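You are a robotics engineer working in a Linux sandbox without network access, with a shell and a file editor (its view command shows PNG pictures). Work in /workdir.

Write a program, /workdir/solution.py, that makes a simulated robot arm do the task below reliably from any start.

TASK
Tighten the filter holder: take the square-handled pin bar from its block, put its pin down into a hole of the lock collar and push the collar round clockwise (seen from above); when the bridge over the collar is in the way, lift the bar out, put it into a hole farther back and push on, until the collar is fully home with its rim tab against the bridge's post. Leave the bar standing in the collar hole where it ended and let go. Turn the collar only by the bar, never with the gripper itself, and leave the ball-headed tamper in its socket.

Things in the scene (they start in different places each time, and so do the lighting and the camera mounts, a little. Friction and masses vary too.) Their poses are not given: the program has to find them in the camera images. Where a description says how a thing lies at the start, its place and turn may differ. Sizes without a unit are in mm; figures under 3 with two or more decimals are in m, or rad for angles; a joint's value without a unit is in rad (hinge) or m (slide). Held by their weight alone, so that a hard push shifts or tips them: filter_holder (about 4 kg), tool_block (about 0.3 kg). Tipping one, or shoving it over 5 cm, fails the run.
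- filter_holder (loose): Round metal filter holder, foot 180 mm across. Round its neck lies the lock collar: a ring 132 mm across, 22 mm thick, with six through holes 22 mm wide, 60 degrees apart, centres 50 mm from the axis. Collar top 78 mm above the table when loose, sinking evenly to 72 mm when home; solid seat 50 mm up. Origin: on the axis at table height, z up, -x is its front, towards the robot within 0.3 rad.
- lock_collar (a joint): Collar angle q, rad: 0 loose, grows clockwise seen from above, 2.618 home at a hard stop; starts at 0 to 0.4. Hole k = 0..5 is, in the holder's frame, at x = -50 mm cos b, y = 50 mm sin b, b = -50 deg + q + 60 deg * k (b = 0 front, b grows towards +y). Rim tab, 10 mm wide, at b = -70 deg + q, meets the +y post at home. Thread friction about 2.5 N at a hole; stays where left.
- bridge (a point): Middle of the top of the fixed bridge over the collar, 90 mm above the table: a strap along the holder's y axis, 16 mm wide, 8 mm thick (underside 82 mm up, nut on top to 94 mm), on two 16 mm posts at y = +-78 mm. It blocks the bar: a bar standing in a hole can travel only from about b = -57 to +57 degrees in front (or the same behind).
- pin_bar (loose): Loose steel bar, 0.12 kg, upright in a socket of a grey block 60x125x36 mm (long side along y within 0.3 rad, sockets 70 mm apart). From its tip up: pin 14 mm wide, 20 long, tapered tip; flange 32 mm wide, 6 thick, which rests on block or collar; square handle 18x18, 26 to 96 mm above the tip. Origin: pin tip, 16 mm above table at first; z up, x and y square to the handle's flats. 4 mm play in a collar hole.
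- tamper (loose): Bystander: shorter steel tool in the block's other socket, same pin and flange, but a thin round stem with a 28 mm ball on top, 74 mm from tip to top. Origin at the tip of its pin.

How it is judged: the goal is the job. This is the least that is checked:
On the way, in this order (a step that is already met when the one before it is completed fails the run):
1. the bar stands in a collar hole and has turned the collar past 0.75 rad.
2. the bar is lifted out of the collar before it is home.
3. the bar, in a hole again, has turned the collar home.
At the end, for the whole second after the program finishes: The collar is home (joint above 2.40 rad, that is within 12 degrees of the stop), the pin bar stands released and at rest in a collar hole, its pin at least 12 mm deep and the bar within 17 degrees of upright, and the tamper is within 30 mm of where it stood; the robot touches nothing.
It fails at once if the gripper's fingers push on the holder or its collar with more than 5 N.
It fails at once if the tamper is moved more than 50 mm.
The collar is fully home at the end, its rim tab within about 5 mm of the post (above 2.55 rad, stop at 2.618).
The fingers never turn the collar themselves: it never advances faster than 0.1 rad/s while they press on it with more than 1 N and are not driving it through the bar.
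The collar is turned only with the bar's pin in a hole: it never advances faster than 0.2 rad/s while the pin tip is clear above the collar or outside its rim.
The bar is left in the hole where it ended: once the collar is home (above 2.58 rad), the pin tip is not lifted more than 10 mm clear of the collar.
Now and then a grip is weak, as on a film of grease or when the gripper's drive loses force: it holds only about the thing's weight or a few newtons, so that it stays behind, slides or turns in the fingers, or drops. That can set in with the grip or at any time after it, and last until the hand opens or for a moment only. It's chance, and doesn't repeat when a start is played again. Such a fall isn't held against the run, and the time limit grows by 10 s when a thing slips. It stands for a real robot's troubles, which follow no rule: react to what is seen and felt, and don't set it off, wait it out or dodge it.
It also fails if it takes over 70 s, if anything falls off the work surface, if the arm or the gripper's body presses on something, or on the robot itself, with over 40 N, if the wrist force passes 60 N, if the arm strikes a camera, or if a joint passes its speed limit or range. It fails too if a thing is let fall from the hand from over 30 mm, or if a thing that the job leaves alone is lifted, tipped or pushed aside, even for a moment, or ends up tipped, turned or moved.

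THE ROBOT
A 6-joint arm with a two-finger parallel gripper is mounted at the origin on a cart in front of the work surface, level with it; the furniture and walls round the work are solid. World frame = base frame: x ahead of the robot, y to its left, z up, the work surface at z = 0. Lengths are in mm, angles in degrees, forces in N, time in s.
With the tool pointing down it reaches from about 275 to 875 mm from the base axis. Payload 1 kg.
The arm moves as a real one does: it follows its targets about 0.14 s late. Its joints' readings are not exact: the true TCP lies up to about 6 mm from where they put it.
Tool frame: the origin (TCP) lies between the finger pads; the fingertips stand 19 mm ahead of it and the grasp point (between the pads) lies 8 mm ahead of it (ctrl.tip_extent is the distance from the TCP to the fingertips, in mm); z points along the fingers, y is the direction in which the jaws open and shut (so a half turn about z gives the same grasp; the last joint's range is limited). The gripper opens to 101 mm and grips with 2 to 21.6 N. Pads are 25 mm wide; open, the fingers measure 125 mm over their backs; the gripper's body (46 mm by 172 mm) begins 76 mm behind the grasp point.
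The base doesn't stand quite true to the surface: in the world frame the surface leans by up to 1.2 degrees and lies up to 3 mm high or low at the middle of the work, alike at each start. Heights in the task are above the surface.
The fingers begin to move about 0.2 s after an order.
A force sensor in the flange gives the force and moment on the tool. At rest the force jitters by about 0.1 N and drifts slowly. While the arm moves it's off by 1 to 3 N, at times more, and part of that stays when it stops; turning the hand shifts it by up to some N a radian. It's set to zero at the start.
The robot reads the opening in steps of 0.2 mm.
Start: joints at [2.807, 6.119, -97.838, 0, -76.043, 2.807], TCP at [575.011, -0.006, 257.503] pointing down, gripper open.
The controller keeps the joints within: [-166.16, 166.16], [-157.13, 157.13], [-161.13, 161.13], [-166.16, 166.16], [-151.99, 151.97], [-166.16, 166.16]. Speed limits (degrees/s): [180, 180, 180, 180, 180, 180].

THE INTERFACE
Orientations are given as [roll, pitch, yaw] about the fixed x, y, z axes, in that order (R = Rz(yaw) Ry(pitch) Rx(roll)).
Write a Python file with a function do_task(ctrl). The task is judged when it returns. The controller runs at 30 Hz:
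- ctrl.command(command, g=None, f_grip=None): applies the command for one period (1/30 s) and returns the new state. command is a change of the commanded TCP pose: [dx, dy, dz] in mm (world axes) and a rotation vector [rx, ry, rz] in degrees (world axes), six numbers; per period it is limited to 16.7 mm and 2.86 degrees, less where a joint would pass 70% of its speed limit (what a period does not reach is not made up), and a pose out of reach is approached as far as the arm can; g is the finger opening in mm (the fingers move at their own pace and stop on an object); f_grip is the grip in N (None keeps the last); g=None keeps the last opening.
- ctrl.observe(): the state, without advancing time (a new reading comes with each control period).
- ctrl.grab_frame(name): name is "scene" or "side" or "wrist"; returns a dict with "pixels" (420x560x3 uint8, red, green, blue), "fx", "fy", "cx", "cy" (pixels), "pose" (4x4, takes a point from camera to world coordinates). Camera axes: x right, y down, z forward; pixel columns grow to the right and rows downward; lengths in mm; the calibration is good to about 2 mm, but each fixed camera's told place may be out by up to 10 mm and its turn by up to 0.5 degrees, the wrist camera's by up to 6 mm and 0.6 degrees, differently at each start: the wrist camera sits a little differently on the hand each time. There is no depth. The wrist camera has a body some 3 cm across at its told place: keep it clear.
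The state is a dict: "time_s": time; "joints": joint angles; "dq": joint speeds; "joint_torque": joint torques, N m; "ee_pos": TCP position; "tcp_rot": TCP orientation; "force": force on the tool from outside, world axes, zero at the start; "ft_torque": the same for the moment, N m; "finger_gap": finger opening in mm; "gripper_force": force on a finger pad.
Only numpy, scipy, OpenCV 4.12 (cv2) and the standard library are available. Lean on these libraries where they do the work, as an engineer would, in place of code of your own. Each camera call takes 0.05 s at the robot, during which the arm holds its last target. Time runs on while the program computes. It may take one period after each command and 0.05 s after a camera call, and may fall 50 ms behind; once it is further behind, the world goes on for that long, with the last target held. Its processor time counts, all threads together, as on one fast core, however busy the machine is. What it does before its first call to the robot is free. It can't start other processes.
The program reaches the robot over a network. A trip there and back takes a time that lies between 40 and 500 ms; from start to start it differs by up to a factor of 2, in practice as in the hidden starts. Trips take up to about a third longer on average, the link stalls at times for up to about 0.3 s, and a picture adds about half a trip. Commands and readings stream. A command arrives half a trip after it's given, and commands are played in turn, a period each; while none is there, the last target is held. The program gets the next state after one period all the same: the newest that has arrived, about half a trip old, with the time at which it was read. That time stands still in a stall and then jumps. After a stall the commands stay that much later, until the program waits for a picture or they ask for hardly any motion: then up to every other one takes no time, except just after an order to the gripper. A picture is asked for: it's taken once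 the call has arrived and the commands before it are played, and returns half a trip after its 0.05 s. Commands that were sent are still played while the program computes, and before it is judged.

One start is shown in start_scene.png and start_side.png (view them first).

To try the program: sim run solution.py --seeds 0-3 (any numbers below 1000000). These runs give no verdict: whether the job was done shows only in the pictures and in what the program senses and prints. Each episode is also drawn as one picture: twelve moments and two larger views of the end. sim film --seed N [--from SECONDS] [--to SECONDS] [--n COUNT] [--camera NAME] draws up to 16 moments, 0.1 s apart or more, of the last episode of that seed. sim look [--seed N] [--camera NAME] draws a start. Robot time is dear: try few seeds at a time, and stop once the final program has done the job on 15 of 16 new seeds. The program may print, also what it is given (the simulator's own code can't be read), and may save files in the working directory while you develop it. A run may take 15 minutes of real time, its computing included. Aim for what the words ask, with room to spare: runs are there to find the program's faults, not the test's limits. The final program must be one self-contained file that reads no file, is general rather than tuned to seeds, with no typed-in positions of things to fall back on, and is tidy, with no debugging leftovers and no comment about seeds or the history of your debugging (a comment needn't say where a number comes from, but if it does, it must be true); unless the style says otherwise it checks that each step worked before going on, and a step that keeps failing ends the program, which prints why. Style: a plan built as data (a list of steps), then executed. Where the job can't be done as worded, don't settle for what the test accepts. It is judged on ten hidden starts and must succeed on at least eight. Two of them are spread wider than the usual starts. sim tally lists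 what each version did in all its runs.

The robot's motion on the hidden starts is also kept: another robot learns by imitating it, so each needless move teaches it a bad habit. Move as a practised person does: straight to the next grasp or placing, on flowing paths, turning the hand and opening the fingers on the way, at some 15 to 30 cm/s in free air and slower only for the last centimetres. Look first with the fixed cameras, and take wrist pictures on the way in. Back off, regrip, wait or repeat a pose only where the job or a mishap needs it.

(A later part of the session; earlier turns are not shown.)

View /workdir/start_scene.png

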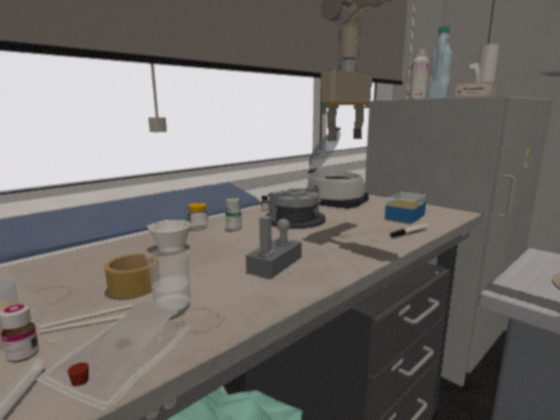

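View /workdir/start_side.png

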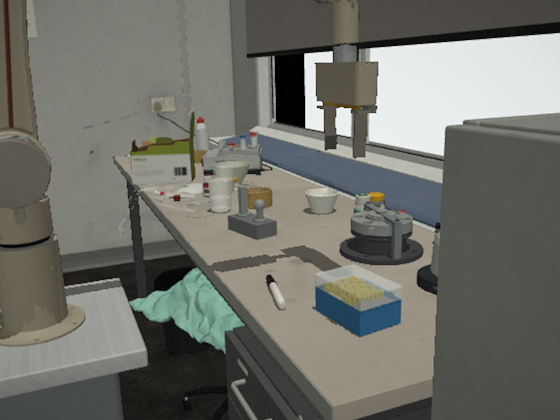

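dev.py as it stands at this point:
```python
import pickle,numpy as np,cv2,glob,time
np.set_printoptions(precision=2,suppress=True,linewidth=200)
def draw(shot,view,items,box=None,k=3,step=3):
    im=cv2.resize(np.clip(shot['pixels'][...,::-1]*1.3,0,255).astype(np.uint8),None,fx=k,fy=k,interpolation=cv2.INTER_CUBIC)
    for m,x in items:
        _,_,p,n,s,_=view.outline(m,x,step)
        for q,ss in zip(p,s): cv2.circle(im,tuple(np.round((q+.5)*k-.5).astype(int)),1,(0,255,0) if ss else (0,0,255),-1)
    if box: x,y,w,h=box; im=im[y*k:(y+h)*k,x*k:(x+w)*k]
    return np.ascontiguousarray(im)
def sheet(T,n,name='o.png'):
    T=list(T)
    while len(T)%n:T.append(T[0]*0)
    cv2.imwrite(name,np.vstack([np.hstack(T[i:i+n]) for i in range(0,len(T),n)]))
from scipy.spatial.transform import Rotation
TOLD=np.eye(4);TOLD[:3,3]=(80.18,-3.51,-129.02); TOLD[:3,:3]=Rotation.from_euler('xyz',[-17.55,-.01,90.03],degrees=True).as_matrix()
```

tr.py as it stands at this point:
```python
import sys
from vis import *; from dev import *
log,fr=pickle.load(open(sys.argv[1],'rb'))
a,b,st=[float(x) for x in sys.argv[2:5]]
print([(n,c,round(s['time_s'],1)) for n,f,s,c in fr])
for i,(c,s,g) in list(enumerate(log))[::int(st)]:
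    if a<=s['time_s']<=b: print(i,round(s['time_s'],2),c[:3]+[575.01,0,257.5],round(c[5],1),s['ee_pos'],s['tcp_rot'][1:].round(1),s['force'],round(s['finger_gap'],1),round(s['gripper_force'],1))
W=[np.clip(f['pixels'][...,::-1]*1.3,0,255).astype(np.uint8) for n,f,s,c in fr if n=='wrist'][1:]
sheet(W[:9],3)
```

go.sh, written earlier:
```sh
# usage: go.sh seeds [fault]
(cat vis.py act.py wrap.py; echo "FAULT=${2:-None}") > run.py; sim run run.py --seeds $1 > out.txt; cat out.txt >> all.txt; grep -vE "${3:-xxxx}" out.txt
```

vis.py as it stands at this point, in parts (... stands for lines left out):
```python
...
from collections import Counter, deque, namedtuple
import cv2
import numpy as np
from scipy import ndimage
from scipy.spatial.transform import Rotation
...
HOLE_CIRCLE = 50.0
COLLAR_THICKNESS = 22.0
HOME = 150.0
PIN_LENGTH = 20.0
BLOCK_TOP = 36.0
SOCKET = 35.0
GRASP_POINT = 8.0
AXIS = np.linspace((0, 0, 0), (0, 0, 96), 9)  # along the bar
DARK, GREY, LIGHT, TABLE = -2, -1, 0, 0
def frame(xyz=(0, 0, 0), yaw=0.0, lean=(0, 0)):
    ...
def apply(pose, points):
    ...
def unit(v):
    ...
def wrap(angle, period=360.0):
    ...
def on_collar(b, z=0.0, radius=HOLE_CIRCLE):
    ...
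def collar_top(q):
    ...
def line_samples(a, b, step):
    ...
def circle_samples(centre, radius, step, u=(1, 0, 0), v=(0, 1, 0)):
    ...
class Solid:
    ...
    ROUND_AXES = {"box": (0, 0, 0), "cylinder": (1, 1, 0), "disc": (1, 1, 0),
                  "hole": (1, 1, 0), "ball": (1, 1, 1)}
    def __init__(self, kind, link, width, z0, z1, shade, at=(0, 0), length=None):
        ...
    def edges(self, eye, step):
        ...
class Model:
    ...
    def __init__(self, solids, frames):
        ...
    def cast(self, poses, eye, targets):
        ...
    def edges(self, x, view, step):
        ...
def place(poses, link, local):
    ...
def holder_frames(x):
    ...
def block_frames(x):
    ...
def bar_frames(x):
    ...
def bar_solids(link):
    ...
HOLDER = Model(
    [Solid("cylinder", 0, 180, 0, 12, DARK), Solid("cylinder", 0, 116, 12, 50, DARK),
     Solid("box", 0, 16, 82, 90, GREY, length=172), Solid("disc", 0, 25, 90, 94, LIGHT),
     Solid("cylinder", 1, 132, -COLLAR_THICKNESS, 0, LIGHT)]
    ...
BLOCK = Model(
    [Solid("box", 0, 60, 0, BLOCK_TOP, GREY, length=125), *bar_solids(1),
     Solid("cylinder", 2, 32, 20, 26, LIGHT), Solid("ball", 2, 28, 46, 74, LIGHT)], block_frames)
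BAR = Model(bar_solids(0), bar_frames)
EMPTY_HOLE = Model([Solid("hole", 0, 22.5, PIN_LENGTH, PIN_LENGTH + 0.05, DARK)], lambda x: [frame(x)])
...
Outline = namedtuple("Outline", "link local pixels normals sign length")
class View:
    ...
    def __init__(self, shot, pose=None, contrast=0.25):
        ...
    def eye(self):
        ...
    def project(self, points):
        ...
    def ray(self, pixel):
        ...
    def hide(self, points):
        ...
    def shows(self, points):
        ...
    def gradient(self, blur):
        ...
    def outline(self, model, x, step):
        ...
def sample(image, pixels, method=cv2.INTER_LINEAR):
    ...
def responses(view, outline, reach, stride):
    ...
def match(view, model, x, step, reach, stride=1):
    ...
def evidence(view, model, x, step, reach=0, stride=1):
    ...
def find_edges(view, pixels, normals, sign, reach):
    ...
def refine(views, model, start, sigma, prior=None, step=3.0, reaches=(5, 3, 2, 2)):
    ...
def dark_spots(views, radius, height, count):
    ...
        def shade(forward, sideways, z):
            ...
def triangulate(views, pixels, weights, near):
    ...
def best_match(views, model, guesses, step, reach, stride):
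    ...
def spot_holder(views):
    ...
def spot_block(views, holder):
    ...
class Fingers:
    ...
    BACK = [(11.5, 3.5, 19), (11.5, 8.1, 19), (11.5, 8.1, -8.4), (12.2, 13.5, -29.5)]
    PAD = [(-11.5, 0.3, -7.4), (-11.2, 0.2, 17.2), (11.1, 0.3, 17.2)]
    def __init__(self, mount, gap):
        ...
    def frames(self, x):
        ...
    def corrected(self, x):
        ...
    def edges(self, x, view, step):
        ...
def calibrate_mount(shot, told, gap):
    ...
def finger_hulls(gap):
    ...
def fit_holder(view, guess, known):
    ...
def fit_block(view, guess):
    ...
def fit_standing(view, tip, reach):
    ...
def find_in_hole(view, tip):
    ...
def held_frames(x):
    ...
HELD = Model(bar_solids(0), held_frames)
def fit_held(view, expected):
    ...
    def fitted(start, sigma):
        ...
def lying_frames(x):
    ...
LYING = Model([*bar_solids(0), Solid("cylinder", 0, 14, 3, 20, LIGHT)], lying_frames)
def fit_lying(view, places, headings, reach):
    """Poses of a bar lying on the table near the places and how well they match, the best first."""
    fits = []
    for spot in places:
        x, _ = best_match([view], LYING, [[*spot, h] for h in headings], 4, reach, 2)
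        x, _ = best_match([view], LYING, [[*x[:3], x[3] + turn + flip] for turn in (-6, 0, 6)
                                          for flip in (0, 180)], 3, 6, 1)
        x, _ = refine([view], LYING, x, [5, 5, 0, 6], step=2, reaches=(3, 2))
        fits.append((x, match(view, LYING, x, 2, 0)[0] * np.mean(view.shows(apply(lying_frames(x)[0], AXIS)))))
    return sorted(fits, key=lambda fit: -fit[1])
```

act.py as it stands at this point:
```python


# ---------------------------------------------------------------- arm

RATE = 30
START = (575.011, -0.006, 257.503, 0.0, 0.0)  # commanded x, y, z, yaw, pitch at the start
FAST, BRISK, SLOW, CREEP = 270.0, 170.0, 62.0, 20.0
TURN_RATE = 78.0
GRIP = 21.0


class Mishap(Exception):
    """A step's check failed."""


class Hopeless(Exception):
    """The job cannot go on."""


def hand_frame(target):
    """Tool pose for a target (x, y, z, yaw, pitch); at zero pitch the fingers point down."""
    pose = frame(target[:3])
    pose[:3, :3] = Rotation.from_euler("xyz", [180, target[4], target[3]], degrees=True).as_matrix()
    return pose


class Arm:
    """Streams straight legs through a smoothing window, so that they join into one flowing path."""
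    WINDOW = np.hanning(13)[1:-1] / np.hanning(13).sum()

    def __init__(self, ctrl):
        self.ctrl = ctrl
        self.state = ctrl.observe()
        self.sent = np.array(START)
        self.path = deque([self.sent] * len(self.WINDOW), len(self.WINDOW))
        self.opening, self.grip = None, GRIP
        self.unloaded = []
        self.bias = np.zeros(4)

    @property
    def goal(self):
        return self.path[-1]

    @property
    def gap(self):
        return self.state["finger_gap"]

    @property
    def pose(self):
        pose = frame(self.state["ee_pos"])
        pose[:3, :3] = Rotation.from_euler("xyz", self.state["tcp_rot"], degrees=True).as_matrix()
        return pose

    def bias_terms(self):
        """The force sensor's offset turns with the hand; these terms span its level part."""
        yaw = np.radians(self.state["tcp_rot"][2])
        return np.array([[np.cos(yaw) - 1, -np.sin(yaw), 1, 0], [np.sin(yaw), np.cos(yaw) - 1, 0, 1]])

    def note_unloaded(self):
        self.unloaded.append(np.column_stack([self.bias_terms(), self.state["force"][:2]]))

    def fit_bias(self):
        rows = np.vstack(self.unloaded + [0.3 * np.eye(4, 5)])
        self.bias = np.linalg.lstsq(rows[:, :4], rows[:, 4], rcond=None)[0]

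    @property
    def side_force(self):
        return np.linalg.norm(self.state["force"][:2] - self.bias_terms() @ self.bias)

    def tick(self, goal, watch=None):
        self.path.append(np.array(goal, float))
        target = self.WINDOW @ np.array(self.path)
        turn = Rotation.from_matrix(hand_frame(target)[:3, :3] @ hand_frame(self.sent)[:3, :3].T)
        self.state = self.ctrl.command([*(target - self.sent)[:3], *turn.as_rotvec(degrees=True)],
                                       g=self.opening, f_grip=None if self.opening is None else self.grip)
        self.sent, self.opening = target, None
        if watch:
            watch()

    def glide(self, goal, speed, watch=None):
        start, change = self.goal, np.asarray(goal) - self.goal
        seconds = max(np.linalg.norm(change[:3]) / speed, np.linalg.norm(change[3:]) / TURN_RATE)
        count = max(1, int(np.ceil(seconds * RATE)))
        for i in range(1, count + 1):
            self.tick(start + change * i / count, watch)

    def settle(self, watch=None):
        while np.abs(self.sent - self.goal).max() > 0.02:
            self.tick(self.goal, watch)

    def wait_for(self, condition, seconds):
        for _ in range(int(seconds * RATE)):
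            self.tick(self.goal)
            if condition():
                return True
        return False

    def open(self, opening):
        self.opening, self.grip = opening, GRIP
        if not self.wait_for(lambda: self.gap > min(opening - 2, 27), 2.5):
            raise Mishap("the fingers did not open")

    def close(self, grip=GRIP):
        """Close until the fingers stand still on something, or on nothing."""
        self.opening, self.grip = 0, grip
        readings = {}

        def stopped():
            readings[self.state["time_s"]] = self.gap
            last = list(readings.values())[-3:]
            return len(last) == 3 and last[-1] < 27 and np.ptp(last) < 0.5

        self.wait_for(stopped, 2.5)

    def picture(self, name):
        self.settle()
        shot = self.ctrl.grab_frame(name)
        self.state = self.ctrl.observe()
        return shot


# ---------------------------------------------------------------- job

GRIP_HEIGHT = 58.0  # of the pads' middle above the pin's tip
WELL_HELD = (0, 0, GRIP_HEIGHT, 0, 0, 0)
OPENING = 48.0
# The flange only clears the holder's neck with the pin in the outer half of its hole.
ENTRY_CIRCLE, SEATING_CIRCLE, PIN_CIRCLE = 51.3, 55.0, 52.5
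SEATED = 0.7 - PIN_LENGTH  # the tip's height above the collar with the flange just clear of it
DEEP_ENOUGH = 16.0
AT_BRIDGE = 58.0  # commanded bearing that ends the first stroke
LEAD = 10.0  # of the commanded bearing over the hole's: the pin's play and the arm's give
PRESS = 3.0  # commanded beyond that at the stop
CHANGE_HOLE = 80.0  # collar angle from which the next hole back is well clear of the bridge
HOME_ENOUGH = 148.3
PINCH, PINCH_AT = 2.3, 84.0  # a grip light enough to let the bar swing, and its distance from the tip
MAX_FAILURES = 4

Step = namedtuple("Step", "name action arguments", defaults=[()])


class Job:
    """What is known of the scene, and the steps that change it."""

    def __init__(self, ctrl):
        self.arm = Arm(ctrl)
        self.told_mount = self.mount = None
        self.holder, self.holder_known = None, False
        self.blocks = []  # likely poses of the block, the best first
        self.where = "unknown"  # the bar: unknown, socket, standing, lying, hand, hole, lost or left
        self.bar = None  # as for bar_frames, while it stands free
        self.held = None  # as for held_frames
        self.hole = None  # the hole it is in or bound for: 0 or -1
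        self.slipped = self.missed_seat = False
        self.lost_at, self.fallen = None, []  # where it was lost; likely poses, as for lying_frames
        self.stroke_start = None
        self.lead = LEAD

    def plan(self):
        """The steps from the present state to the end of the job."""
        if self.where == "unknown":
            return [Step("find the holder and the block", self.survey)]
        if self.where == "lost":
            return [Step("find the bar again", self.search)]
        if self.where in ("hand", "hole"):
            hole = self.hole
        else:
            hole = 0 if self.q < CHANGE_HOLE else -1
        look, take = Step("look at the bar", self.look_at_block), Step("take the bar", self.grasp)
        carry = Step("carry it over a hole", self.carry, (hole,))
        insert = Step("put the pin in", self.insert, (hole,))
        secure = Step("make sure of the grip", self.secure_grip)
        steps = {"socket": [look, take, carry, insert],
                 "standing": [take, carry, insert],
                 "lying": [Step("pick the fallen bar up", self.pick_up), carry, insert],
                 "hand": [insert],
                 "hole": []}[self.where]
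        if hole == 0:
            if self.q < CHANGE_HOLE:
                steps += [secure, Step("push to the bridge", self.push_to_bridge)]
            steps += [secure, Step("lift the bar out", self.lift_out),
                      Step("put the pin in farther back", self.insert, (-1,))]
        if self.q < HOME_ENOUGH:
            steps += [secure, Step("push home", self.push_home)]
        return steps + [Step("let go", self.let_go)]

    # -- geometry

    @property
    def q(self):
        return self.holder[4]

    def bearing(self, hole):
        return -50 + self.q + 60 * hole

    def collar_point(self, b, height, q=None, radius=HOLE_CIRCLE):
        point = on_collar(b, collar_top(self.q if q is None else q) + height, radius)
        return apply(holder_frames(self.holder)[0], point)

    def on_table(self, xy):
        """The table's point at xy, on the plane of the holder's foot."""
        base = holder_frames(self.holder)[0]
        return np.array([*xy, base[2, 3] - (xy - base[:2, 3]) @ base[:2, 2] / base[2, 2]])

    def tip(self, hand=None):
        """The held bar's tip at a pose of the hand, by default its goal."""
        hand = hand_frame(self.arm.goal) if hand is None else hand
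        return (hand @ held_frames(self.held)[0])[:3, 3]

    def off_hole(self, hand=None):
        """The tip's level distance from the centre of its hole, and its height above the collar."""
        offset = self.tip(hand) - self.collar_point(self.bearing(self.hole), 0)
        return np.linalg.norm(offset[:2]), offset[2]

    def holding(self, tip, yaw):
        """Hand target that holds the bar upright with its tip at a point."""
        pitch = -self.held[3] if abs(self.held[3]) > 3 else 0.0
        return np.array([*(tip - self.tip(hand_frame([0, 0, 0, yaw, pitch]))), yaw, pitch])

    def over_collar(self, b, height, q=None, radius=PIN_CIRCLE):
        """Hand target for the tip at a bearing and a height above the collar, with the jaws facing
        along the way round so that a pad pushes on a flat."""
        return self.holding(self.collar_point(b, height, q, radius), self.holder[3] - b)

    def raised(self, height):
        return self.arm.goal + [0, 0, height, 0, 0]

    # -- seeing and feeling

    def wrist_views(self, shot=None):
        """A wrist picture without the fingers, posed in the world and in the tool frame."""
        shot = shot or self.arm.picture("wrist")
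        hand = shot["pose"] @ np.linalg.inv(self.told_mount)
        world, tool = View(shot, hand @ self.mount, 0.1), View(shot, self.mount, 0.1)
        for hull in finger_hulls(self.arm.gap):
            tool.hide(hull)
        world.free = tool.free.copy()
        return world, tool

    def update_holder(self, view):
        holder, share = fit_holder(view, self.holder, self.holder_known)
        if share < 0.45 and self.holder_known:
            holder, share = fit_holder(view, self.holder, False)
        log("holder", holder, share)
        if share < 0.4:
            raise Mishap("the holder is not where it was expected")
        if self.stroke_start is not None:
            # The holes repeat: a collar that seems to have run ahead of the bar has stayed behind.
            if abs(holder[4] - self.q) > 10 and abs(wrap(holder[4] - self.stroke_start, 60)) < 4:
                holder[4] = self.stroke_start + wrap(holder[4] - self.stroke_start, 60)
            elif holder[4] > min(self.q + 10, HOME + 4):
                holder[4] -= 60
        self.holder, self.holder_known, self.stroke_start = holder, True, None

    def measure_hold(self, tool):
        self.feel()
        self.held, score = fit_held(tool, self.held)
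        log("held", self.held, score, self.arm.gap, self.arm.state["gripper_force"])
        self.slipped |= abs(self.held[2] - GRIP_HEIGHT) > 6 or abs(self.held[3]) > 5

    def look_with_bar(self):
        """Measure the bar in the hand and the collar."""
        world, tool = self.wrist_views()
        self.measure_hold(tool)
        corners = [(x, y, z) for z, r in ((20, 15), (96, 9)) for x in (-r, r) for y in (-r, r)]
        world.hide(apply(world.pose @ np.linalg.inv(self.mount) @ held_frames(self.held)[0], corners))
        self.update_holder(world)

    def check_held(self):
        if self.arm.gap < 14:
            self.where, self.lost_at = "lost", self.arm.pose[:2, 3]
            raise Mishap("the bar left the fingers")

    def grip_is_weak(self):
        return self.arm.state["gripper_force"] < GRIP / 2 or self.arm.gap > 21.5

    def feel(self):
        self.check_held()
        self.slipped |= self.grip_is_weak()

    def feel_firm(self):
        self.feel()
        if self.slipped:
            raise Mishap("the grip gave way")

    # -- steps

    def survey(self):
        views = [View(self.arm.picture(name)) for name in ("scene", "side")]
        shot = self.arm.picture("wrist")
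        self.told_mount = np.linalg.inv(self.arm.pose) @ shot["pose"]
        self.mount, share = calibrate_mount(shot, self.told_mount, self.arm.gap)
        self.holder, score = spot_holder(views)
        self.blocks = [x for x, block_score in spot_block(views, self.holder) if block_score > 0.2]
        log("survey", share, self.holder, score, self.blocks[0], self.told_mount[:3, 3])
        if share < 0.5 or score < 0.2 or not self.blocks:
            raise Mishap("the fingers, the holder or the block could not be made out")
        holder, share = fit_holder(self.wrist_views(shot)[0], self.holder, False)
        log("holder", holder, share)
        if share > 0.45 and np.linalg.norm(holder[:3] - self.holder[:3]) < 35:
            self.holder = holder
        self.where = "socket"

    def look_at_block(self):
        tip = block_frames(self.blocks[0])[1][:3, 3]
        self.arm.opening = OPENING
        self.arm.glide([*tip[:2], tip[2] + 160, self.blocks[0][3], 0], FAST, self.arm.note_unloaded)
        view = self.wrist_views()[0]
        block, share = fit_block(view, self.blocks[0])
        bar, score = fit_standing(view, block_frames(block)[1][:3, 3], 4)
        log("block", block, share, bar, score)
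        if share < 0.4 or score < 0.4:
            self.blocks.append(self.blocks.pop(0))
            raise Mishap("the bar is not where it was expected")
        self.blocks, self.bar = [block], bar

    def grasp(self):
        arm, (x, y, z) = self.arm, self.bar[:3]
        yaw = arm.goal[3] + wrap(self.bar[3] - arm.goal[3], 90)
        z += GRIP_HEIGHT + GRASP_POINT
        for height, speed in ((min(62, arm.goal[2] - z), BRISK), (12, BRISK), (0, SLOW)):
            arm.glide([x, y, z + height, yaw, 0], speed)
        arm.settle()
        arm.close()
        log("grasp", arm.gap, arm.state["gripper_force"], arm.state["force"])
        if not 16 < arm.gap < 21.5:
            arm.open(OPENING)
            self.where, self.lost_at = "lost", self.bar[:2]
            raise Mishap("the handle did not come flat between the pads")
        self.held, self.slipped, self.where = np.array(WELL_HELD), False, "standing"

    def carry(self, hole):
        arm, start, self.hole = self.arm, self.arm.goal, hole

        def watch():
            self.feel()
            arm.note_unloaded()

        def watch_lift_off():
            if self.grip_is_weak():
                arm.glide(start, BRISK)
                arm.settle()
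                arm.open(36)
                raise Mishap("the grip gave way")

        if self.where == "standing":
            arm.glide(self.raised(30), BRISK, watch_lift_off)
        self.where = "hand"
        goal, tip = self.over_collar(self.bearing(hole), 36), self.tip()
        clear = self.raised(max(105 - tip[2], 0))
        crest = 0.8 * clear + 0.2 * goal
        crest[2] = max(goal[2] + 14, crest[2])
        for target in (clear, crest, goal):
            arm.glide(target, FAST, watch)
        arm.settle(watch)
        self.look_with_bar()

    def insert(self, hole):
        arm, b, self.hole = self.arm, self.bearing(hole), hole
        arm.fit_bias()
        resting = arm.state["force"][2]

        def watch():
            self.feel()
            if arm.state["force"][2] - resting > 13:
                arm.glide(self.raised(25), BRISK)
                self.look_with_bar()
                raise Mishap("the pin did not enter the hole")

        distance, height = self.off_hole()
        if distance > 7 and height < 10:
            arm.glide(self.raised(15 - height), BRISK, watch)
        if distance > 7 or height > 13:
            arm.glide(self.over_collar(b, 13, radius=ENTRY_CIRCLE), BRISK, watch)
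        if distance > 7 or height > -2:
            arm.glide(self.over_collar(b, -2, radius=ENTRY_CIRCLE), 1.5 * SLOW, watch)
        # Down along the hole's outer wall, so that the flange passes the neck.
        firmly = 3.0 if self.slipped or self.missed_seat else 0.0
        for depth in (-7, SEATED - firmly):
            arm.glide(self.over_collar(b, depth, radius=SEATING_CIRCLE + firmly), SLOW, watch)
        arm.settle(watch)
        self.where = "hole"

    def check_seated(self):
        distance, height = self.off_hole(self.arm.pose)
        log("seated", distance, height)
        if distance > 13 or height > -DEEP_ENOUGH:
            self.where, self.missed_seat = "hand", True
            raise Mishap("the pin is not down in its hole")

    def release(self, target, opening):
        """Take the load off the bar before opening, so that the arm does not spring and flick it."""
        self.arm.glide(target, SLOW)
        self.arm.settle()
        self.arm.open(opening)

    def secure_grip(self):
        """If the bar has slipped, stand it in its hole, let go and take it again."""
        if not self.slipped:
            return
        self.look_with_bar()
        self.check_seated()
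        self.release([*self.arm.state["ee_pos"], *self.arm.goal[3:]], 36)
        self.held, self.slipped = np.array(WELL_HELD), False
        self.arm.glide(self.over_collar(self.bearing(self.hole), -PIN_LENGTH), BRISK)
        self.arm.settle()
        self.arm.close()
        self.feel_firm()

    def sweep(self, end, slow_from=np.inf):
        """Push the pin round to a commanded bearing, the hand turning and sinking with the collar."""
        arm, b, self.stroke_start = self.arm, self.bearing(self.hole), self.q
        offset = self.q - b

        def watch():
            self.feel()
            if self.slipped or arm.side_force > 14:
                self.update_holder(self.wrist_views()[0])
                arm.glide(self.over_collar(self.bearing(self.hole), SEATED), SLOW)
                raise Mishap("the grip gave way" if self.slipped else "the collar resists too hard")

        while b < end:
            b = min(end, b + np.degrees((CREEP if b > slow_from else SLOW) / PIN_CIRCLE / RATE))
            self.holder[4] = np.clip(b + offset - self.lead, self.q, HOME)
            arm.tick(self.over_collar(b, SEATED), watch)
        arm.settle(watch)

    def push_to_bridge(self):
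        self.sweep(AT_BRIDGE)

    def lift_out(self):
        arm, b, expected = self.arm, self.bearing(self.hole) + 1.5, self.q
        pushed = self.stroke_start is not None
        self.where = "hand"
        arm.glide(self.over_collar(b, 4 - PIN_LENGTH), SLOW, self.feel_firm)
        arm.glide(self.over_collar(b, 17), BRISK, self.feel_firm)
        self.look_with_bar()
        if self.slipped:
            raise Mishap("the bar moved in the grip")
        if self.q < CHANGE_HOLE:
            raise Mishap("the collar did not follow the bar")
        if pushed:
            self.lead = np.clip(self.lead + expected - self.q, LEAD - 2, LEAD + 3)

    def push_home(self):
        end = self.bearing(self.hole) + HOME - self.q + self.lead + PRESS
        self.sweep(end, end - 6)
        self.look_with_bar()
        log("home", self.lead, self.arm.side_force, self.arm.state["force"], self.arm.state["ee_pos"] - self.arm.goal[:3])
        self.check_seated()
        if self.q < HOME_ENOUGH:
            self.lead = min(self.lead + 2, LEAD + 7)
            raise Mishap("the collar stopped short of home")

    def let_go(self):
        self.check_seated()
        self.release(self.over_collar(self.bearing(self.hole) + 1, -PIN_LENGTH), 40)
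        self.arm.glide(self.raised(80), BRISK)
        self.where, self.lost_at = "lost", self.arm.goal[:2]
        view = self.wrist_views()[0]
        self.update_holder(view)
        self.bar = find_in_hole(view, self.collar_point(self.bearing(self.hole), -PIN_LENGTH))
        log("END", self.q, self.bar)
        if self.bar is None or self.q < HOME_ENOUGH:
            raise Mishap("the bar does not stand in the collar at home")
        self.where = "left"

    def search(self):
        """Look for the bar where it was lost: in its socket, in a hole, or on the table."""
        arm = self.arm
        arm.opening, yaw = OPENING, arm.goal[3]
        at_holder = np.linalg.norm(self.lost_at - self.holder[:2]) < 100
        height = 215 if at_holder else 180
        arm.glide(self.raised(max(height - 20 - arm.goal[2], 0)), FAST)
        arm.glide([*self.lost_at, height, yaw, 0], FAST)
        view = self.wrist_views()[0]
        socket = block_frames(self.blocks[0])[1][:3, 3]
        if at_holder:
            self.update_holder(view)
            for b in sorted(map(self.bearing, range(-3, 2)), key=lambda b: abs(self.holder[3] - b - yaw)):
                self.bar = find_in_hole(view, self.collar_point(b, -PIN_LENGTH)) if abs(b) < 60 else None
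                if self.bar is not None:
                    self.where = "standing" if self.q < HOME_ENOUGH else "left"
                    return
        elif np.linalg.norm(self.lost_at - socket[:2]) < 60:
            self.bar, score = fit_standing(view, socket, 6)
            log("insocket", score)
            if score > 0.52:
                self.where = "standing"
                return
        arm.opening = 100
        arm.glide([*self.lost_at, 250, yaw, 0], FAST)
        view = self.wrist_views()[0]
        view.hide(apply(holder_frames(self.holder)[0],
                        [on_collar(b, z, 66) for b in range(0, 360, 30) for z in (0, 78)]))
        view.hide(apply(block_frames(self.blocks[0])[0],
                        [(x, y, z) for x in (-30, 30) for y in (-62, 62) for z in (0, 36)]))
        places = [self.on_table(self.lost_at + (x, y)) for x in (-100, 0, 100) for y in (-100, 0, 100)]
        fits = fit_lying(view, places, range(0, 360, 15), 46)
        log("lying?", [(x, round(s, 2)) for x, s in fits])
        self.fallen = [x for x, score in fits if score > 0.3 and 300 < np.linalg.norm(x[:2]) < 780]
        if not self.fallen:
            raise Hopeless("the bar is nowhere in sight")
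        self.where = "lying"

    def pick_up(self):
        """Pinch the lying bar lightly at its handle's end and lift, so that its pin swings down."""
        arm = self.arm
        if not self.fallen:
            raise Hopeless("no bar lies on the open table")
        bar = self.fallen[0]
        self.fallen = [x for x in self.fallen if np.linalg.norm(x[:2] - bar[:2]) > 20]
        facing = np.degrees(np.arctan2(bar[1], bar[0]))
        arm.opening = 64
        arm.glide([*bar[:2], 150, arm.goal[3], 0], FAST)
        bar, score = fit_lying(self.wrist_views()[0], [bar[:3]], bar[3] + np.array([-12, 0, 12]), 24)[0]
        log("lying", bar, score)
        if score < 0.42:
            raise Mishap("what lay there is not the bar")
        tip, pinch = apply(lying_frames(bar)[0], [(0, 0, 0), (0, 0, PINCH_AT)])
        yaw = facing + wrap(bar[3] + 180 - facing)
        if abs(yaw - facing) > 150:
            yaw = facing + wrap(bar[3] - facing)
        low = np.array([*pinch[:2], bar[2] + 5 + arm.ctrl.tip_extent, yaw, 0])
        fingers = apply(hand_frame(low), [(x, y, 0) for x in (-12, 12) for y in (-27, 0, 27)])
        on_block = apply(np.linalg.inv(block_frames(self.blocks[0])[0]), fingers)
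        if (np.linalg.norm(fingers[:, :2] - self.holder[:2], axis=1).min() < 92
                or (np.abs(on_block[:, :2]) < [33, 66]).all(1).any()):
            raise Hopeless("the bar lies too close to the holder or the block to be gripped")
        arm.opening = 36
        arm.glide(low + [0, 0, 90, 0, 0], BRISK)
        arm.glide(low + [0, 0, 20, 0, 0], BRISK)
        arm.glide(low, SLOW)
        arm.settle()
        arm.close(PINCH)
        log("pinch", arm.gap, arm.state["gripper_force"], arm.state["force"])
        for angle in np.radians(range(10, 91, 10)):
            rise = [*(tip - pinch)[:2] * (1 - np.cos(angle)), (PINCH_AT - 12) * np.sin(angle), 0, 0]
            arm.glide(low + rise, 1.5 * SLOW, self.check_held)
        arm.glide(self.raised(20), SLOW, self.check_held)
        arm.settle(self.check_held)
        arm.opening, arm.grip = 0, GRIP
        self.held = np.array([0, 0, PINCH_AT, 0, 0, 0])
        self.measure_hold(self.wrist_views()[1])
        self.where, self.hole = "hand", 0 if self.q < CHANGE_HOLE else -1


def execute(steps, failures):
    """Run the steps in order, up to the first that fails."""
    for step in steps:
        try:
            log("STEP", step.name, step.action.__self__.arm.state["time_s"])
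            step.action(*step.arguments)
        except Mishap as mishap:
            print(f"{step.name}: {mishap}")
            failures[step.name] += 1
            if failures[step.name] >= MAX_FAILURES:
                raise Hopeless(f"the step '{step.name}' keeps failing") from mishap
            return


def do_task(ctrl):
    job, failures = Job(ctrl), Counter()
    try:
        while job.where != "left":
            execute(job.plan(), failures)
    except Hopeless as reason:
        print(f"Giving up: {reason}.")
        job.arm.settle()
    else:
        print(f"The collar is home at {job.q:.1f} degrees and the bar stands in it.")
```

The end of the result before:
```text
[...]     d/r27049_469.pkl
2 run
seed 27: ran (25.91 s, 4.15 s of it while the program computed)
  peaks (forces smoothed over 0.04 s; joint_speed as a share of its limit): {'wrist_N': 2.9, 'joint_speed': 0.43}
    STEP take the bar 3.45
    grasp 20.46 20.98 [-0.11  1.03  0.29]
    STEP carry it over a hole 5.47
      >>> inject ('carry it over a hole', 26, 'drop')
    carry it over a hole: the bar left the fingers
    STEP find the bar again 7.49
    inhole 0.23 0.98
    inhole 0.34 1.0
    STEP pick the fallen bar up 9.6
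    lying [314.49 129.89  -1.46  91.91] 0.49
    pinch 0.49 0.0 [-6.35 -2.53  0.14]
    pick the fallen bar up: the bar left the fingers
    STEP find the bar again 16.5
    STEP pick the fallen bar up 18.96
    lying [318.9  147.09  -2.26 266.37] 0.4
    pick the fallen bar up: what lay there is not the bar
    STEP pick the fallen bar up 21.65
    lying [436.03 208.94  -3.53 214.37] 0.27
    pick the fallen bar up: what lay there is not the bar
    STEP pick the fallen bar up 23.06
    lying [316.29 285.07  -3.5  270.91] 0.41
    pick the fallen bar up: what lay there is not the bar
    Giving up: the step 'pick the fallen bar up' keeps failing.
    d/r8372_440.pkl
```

```bash
cd /workdir; cat > sh.py <<'E'
from dev import *
import sys
T=[]
for p,a,b in zip(*[iter(sys.argv[1:])]*3):
  log,fr=pickle.load(open(p,'rb'))
  for n,f,s,c in fr:
    if n=='wrist' and float(a)<s['time_s']<float(b):
        im=np.clip(f['pixels'][...,::-1]*1.3,0,255).astype(np.uint8).copy(); cv2.putText(im,'%.1f'%s['time_s'],(5,20),0,.7,(0,255,255),2);T.append(im)
sheet(T,3)
E
python3 sh.py d/r8372_440.pkl 2 13 d/r49139_748.pkl 13 30; grep -E "block \[|lying\?" out.txt | cut -c1-400; python3 tr.py d/r49139_748.pkl 15 18.6 4 2>&1 | tail -n +2;python3 sh.py d/r8372_440.pkl 2 13 d/r49139_748.pkl 13 30; sim film --seed 23 --from 16 --to 18.2 --n 12 --camera wrist
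```

View /workdir/o.png

View /workdir/pics/part_2_23.png

```text
    block [534.36 319.74  -2.59   6.24  -1.  ] 0.73 [537.42 284.55  13.36  11.65  -0.12   0.06] 0.62
    lying? [(array([318.61, 168.42,  -1.46,  86.01]), np.float64(0.44)), (array([312.97, 151.02,  -2.7 , 179.57]), np.float64(0.37)), (array([325.06,  -9.94,  -0.22, 269.89]), np.float64(0.35)), (array([400.62, -55.88,  -0.25, 248.68]), np.float64(0.31)), (array([464.4 , 188.33,  -2.73,  97.47]), np.float64(0.25)), (array([476.39, 193.85,  -2.75, 260.25]), np.float64(0.13)), (array([530.55,  79.83
    lying? [(array([260.65,  86.14,  -1.  , 270.49]), np.float64(0.62)), (array([260.69,  86.13,  -1.02, 270.44]), np.float64(0.61)), (array([192.  , 121.88,  -2.23,   0.3 ]), np.float64(0.42)), (array([319.37, 141.71,  -2.26, 265.99]), np.float64(0.42)), (array([439.9 , 209.84,  -3.53, 220.75]), np.float64(0.33)), (array([314.14, 311.86,  -3.5 , 271.66]), np.float64(0.3)), (array([401.86, 116.35,
336 15.11 [577.32  72.86 154.24] -1.9 [580.51  72.8  170.24] [ 0.2 -1.9] [-0.39 -0.25 -1.1 ] 17.8 21.0
340 15.24 [577.29  72.83 151.57] -1.9 [578.85  72.48 164.92] [ 0.  -1.9] [ 0.35 -0.   -1.17] 17.8 21.0
344 16.29 [577.23  72.82 151.42] -1.9 [575.64  72.71 150.38] [ 0.3 -1.9] [-3.94 -0.1  -0.91] 17.8 21.0
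348 16.42 [576.34  72.75 151.02] -1.9 [575.7   72.72 150.42] [ 0.3 -1.9] [-4.59 -0.2  -1.01] 17.8 21.0
352 16.57 [575.46  72.68 150.63] -1.9 [575.76  72.72 150.43] [ 0.3 -1.9] [-4.57 -0.39 -1.12] 17.8 21.0
356 16.71 [575.4   72.67 150.6 ] -1.9 [575.8   72.72 150.45] [ 0.2 -1.9] [-5.26 -0.04 -1.43] 17.8 21.0
360 16.78 [575.4   72.67 150.6 ] -1.9 [575.75  72.7  150.5 ] [ 0.2 -1.9] [-4.85 -0.46 -1.67] 17.8 21.0
364 16.96 [575.4   72.67 150.6 ] -1.9 [575.57  72.68 150.49] [ 0.1 -1.9] [-4.92 -0.08 -1.75] 17.8 21.0
368 17.07 [575.4   72.67 150.6 ] -1.9 [582.31  73.16 152.06] [-1.2 -1.9] [ 2.46 -0.02 -1.21] 21.0 0.0
372 17.18 [575.39  72.67 150.55] -1.9 [583.7   73.41 156.73] [-1.4 -1.8] [-0.24 -0.22  1.26] 33.5 0.0
376 17.36 [575.2   72.63 146.45] -1.9 [579.01  73.05 153.08] [-0.6 -1.9] [0.4  0.36 0.12] 36.0 0.0
380 17.49 [574.54  72.5  132.59] -1.9 [577.6   72.68 152.31] [-0.4 -1.9] [ 0.19 -0.21  0.09] 36.0 0.0
384 17.64 [574.1   72.41 123.19] -1.9 [576.63  72.54 149.71] [-0.2 -1.9] [0.45 0.11 0.92] 36.0 0.0
388 17.77 [574.05  72.4  122.24] -1.9 [576.11  72.58 140.13] [-0.2 -1.9] [1.01 0.72 0.23] 36.0 0.0
392 17.86 [574.05  72.4  122.24] -1.9 [574.1   72.36 130.51] [ 0.1 -1.9] [-0.88  0.53 -0.76] 36.0 0.0
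396 18.04 [574.05  72.4  122.24] -1.9 [573.53  72.29 122.31] [ 0.1 -1.9] [-0.11  0.03  0.08] 36.0 0.0
400 18.17 [574.05  72.4  122.24] -1.9 [574.29  72.33 122.64] [-0.  -1.9] [ 0.17 -0.12  0.39] 35.8 0.0
404 18.29 [574.05  72.4  122.24] -1.9 [574.17  72.35 122.43] [-0.  -1.9] [-0.34 -0.1  -0.43] 22.8 0.0
408 18.44 [574.05  72.4  122.24] -1.9 [574.18  72.43 122.37] [-0.  -1.9] [-0.51  0.23 -0.34] 3.1 0.0
412 18.55 [574.05  72.4  122.24] -1.9 [574.36  72.45 122.57] [-0.  -1.9] [-0.42  0.24 -0.23] 0.5 0.0
picture: /workdir/pics/part_2_23.png
```

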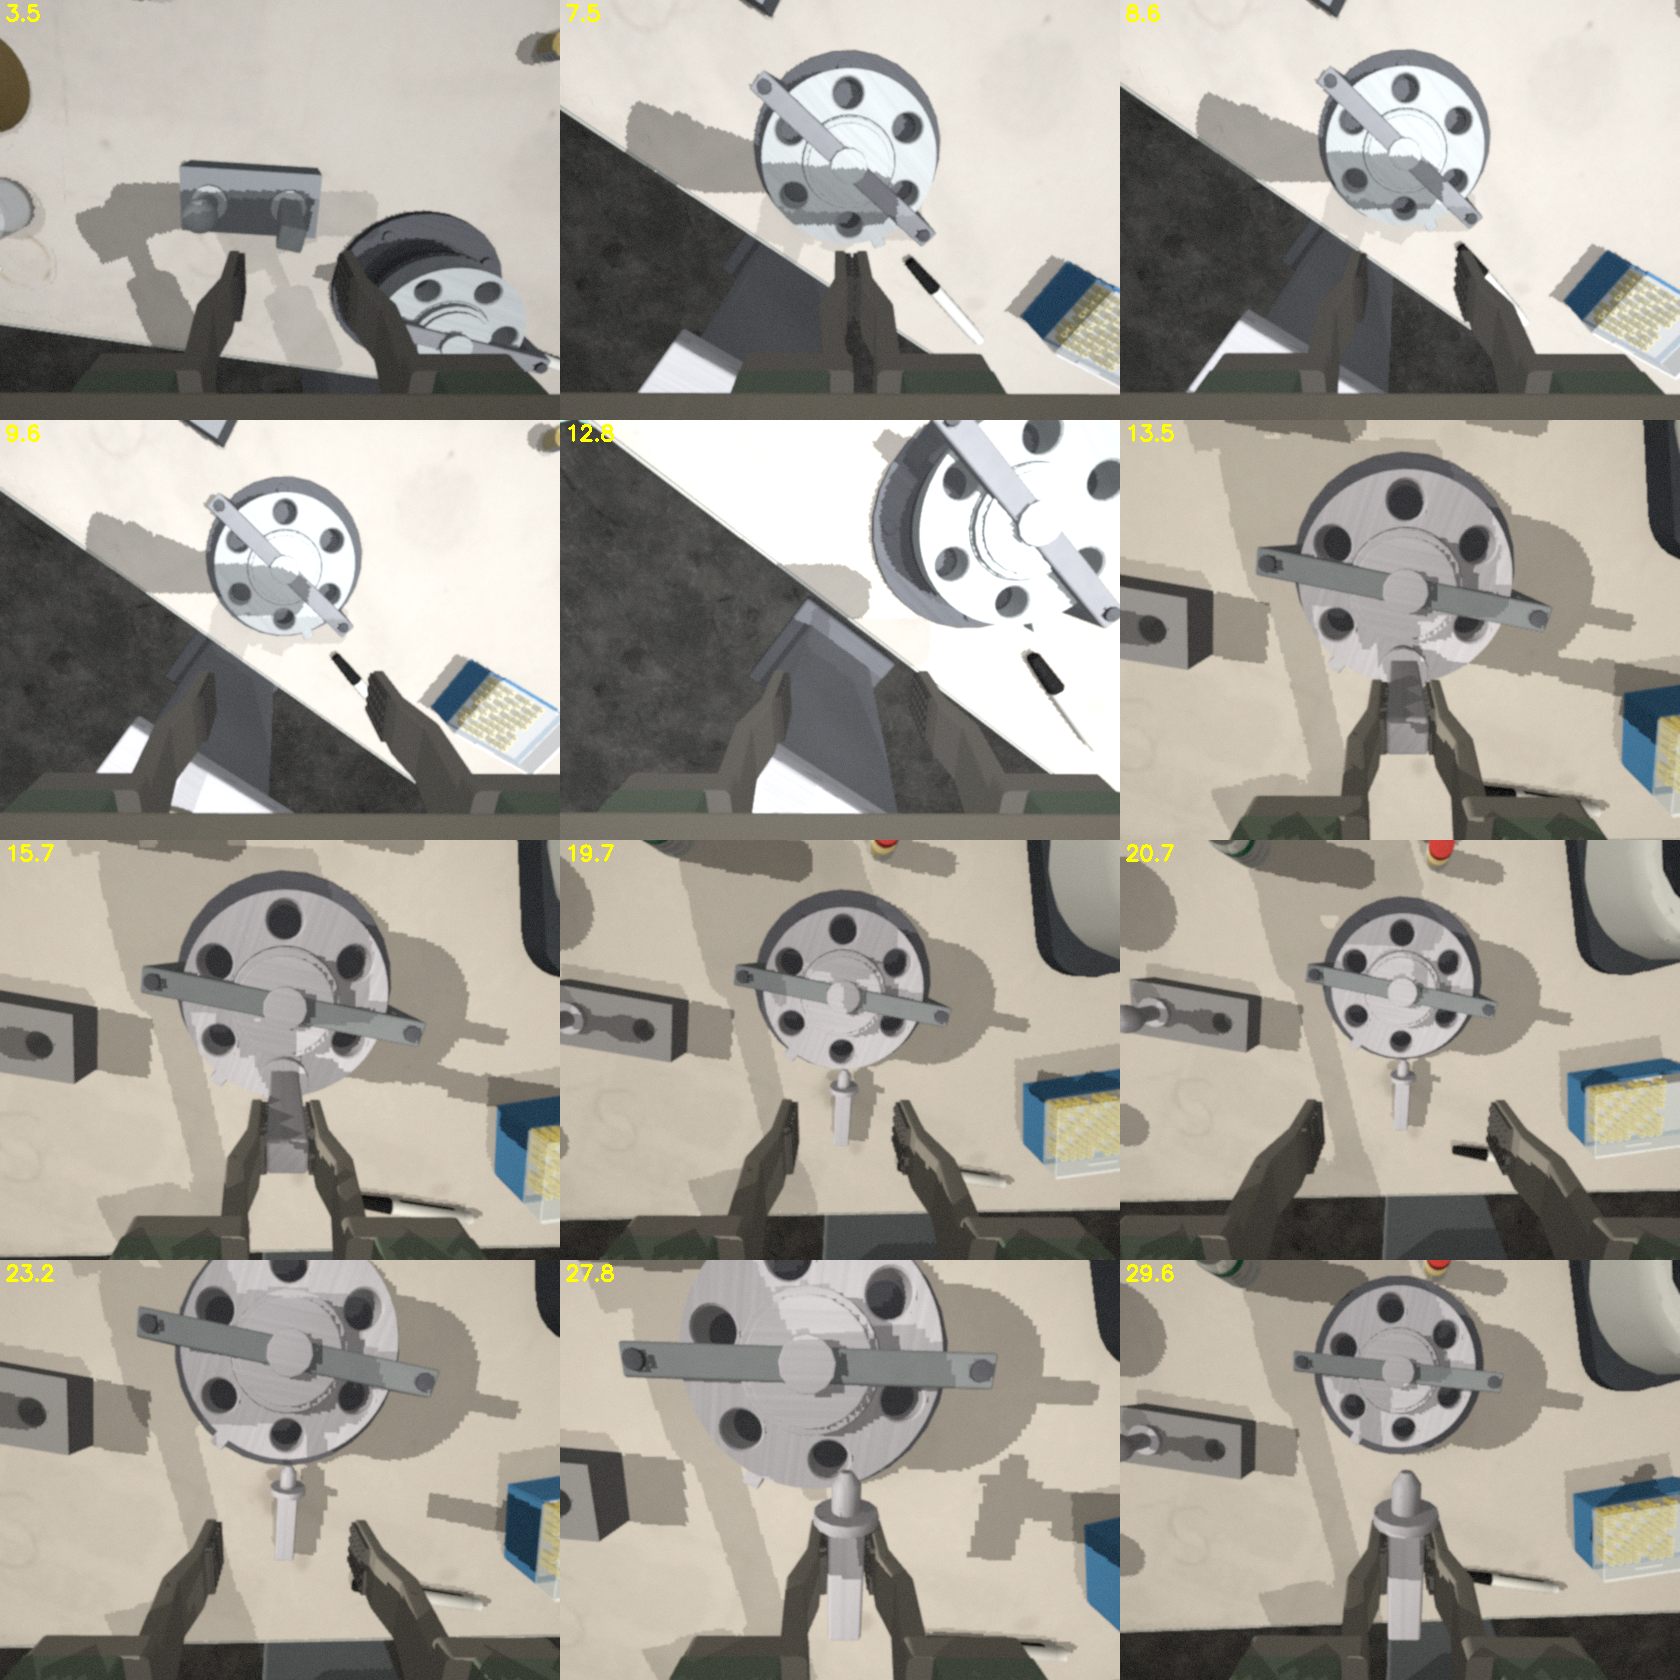

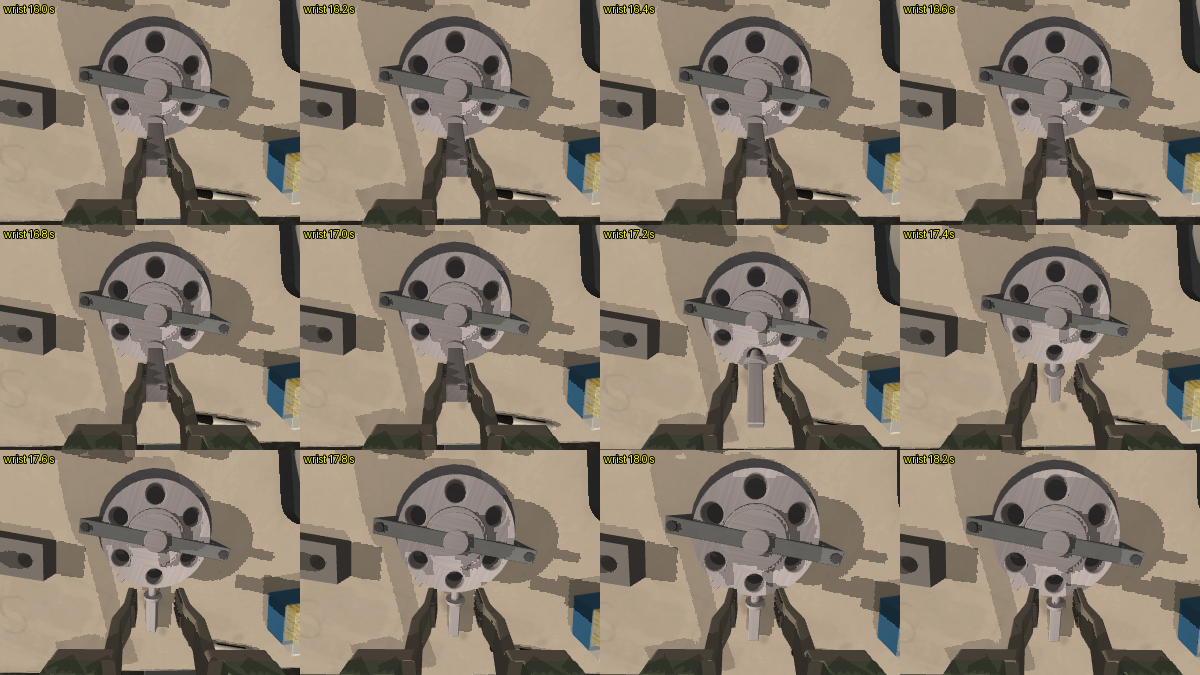

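```bash
cd /workdir; python3 - <<'E'
s=open('vis.py').read()
s=s.replace('''        fits.append((x, match(view, LYING, x, 2, 0)[0] * np.mean(view.shows(apply(lying_frames(x)[0], AXIS)))))
''','''        axis = apply(lying_frames(x)[0], AXIS)
        beside = [view.project(axis + side * lying_frames(x)[0][:3, 1]) for side in (-28, 28)]
        on_table = np.median(sample(view.grey, np.array(beside)), axis=1).max() > 0.4 * table_grey
        fits.append((x, match(view, LYING, x, 2, 0)[0] * view.shows(axis).mean() * on_table))
''').replace("    fits = []\n","    fits, table_grey = [], np.percentile(view.grey, 80)\n").replace("axis=1).max() > 0.4 * table_grey","axis=1).min() > 0.33 * table_grey")
open('vis.py','w').write(s)
s=open('act.py').read()
s=s.replace('''        return np.linalg.norm(self.state["force"][:2] - self.bias_terms() @ self.bias)''','''        return self.state["force"][:2] - self.bias_terms() @ self.bias''').replace("arm.side_force > 14","np.linalg.norm(arm.side_force) > 14")
s=s.replace('''        self.release([*self.arm.state["ee_pos"], *self.arm.goal[3:]], 36)''','''        self.release(self.arm.goal + [*np.clip(self.arm.side_force * GIVE, -8, 8), 0, 0, 0], 36)''')
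s=s.replace("GRIP = 21.0\n","GRIP = 21.0\nGIVE = 1.2  # mm that the arm yields sideways to a newton\n")
s=s.replace('''rise = [*(tip - pinch)[:2] * (1 - np.cos(angle)), (PINCH_AT - 12) * np.sin(angle), 0, 0]''','''rise = [*(tip - pinch)[:2] * 0.3 * (1 - np.cos(angle)), PINCH_AT * np.sin(angle), 0, 0]''')
s=s.replace('''        self.measure_hold(self.wrist_views()[1])
''','''        if self.measure_hold(self.wrist_views()[1]) < 90 or abs(self.held[3]) > 45:
            raise Hopeless("the bar did not swing upright in the fingers")
''')
s=s.replace('''abs(self.held[3]) > 5
''','''abs(self.held[3]) > 5
        return score
''')
open('act.py','w').write(s)
E
F="survey|holder \[|block \[|drawn|1 run|printed|STEP (make|find the h|look)|lying\?|stay/"; sh go.sh 23,28 "('put the pin in farther back',10,'drop')" "$F"; sh go.sh 29 "('carry it over a hole',20,'drop')" "$F"
```

```text
seed 23: ran (25.31 s, 2.18 s of it while the program computed)
  peaks (forces smoothed over 0.04 s; joint_speed as a share of its limit): {'wrist_N': 25.32, 'joint_speed': 0.46}
    STEP take the bar 3.18
    grasp 18.15 20.99 [-0.26 -1.01  0.58]
    STEP carry it over a hole 5.05
    held [-0.04 -0.07 58.05  0.63 -1.96 -0.29] 199.77 18.15 20.99
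    STEP put the pin in 7.06
    STEP push to the bridge 8.2
    STEP lift the bar out 9.9
    held [-0.38 -0.14 58.68  0.48 -2.16 -0.19] 228.24 18.15 20.99
    STEP put the pin in farther back 11.0
      >>> inject ('put the pin in farther back', 10, 'drop')
    held [-9.35  0.33 86.92 -2.22 -2.27  0.23] 189.9 17.82 21.0
    put the pin in farther back: the pin did not enter the hole
    STEP put the pin in 13.53
    held [-0.89  0.09 76.88 -5.74  0.42 -0.3 ] 196.21 17.82 21.0
    seated 3.03 -12.35
    make sure of the grip: the pin is not down in its hole
    STEP put the pin in 15.76
    held [-1.27  0.14 77.38 -6.05  1.8  -0.46] 149.22 17.82 21.0
    seated 4.94 -20.78
    STEP push home 19.62
    held [ 0.55 -0.16 59.77 -0.36 -0.35 -0.1 ] 167.38 17.82 21.0
    home 9.09 [-4.34 -6.17] [ -7.25 -10.46   3.45] [-4.33 -2.39 -1.33]
    seated 5.46 -22.85
    STEP let go 21.41
    seated 5.46 -22.85
    inhole 0.63 0.48
    END 149.87 [597.45 113.85  53.36  36.37   0.11  -0.19]
    The collar is home at 149.9 degrees and the bar stands in it.
    d/r49139_531.pkl
seed 28: ran (26.21 s, 1.72 s of it while the program computed)
  peaks (forces smoothed over 0.04 s; joint_speed as a share of its limit): {'wrist_N': 18.12, 'joint_speed': 0.46}
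    STEP take the bar 3.21
    grasp 18.97 20.98 [0.28 0.44 0.67]
    STEP carry it over a hole 5.2
    held [ 0.23 -0.16 57.64 -1.39  0.77 -0.22] 199.36 17.82 21.0
    STEP put the pin in 7.04
    STEP push to the bridge 8.14
    STEP lift the bar out 9.82
    held [ 0.74 -0.39 57.86 -2.41  0.23  0.09] 249.14 17.82 21.0
    STEP put the pin in farther back 10.99
      >>> inject ('put the pin in farther back', 10, 'drop')
    held [ 1.48 -0.38 59.92 -1.56  0.6   0.27] 149.46 17.82 21.0
    seated 1.52 -7.06
    make sure of the grip: the pin is not down in its hole
    STEP put the pin in 13.16
    held [ 2.39 -0.01 60.46 -4.85  1.1   0.76] 155.76 17.82 21.0
    seated 3.0 -7.33
    make sure of the grip: the pin is not down in its hole
    STEP put the pin in 14.88
    held [ 2.43  0.07 60.27 -4.8   0.87  0.67] 158.98 17.82 21.01
    seated 0.58 -8.5
    make sure of the grip: the pin is not down in its hole
    STEP put the pin in 16.23
    held [ -8.73  -0.08  78.07 -16.09  -0.7   -0.3 ] 197.29 17.82 21.0
    seated 1.35 -23.67
    STEP push home 20.52
    held [-0.93 -0.32 58.65  0.05  0.07 -0.26] 166.38 17.98 20.99
    home 8.86 [-4.1  -0.99] [-5.96 -5.38  3.2 ] [-3.16 -4.22 -0.71]
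    seated 4.82 -20.8
    STEP let go 22.36
    seated 4.82 -20.8
    inhole 0.76 0.16
    END 150.0 [660.   196.06  51.79  28.72   0.16  -0.4 ]
    The collar is home at 150.0 degrees and the bar stands in it.
    d/r5721_548.pkl
2 run
seed 29: ran (13.63 s, 2.48 s of it while the program computed)
  peaks (forces smoothed over 0.04 s; joint_speed as a share of its limit): {'wrist_N': 2.41, 'joint_speed': 0.22}
    STEP take the bar 3.33
    grasp 17.82 20.94 [-0.53  0.95 -0.11]
    STEP carry it over a hole 5.17
      >>> inject ('carry it over a hole', 20, 'drop')
    carry it over a hole: the bar left the fingers
    STEP find the bar again 6.57
    STEP pick the fallen bar up 8.61
    lying [467.03 268.03  -2.57 215.96] 0.33
    pick the fallen bar up: what lay there is not the bar
    STEP pick the fallen bar up 11.5
    lying [522.12 264.52  -2.25 291.07] 0.26
    pick the fallen bar up: what lay there is not the bar
    STEP pick the fallen bar up 12.25
    Giving up: no bar lies on the open table.
    d/r39587_227.pkl
```

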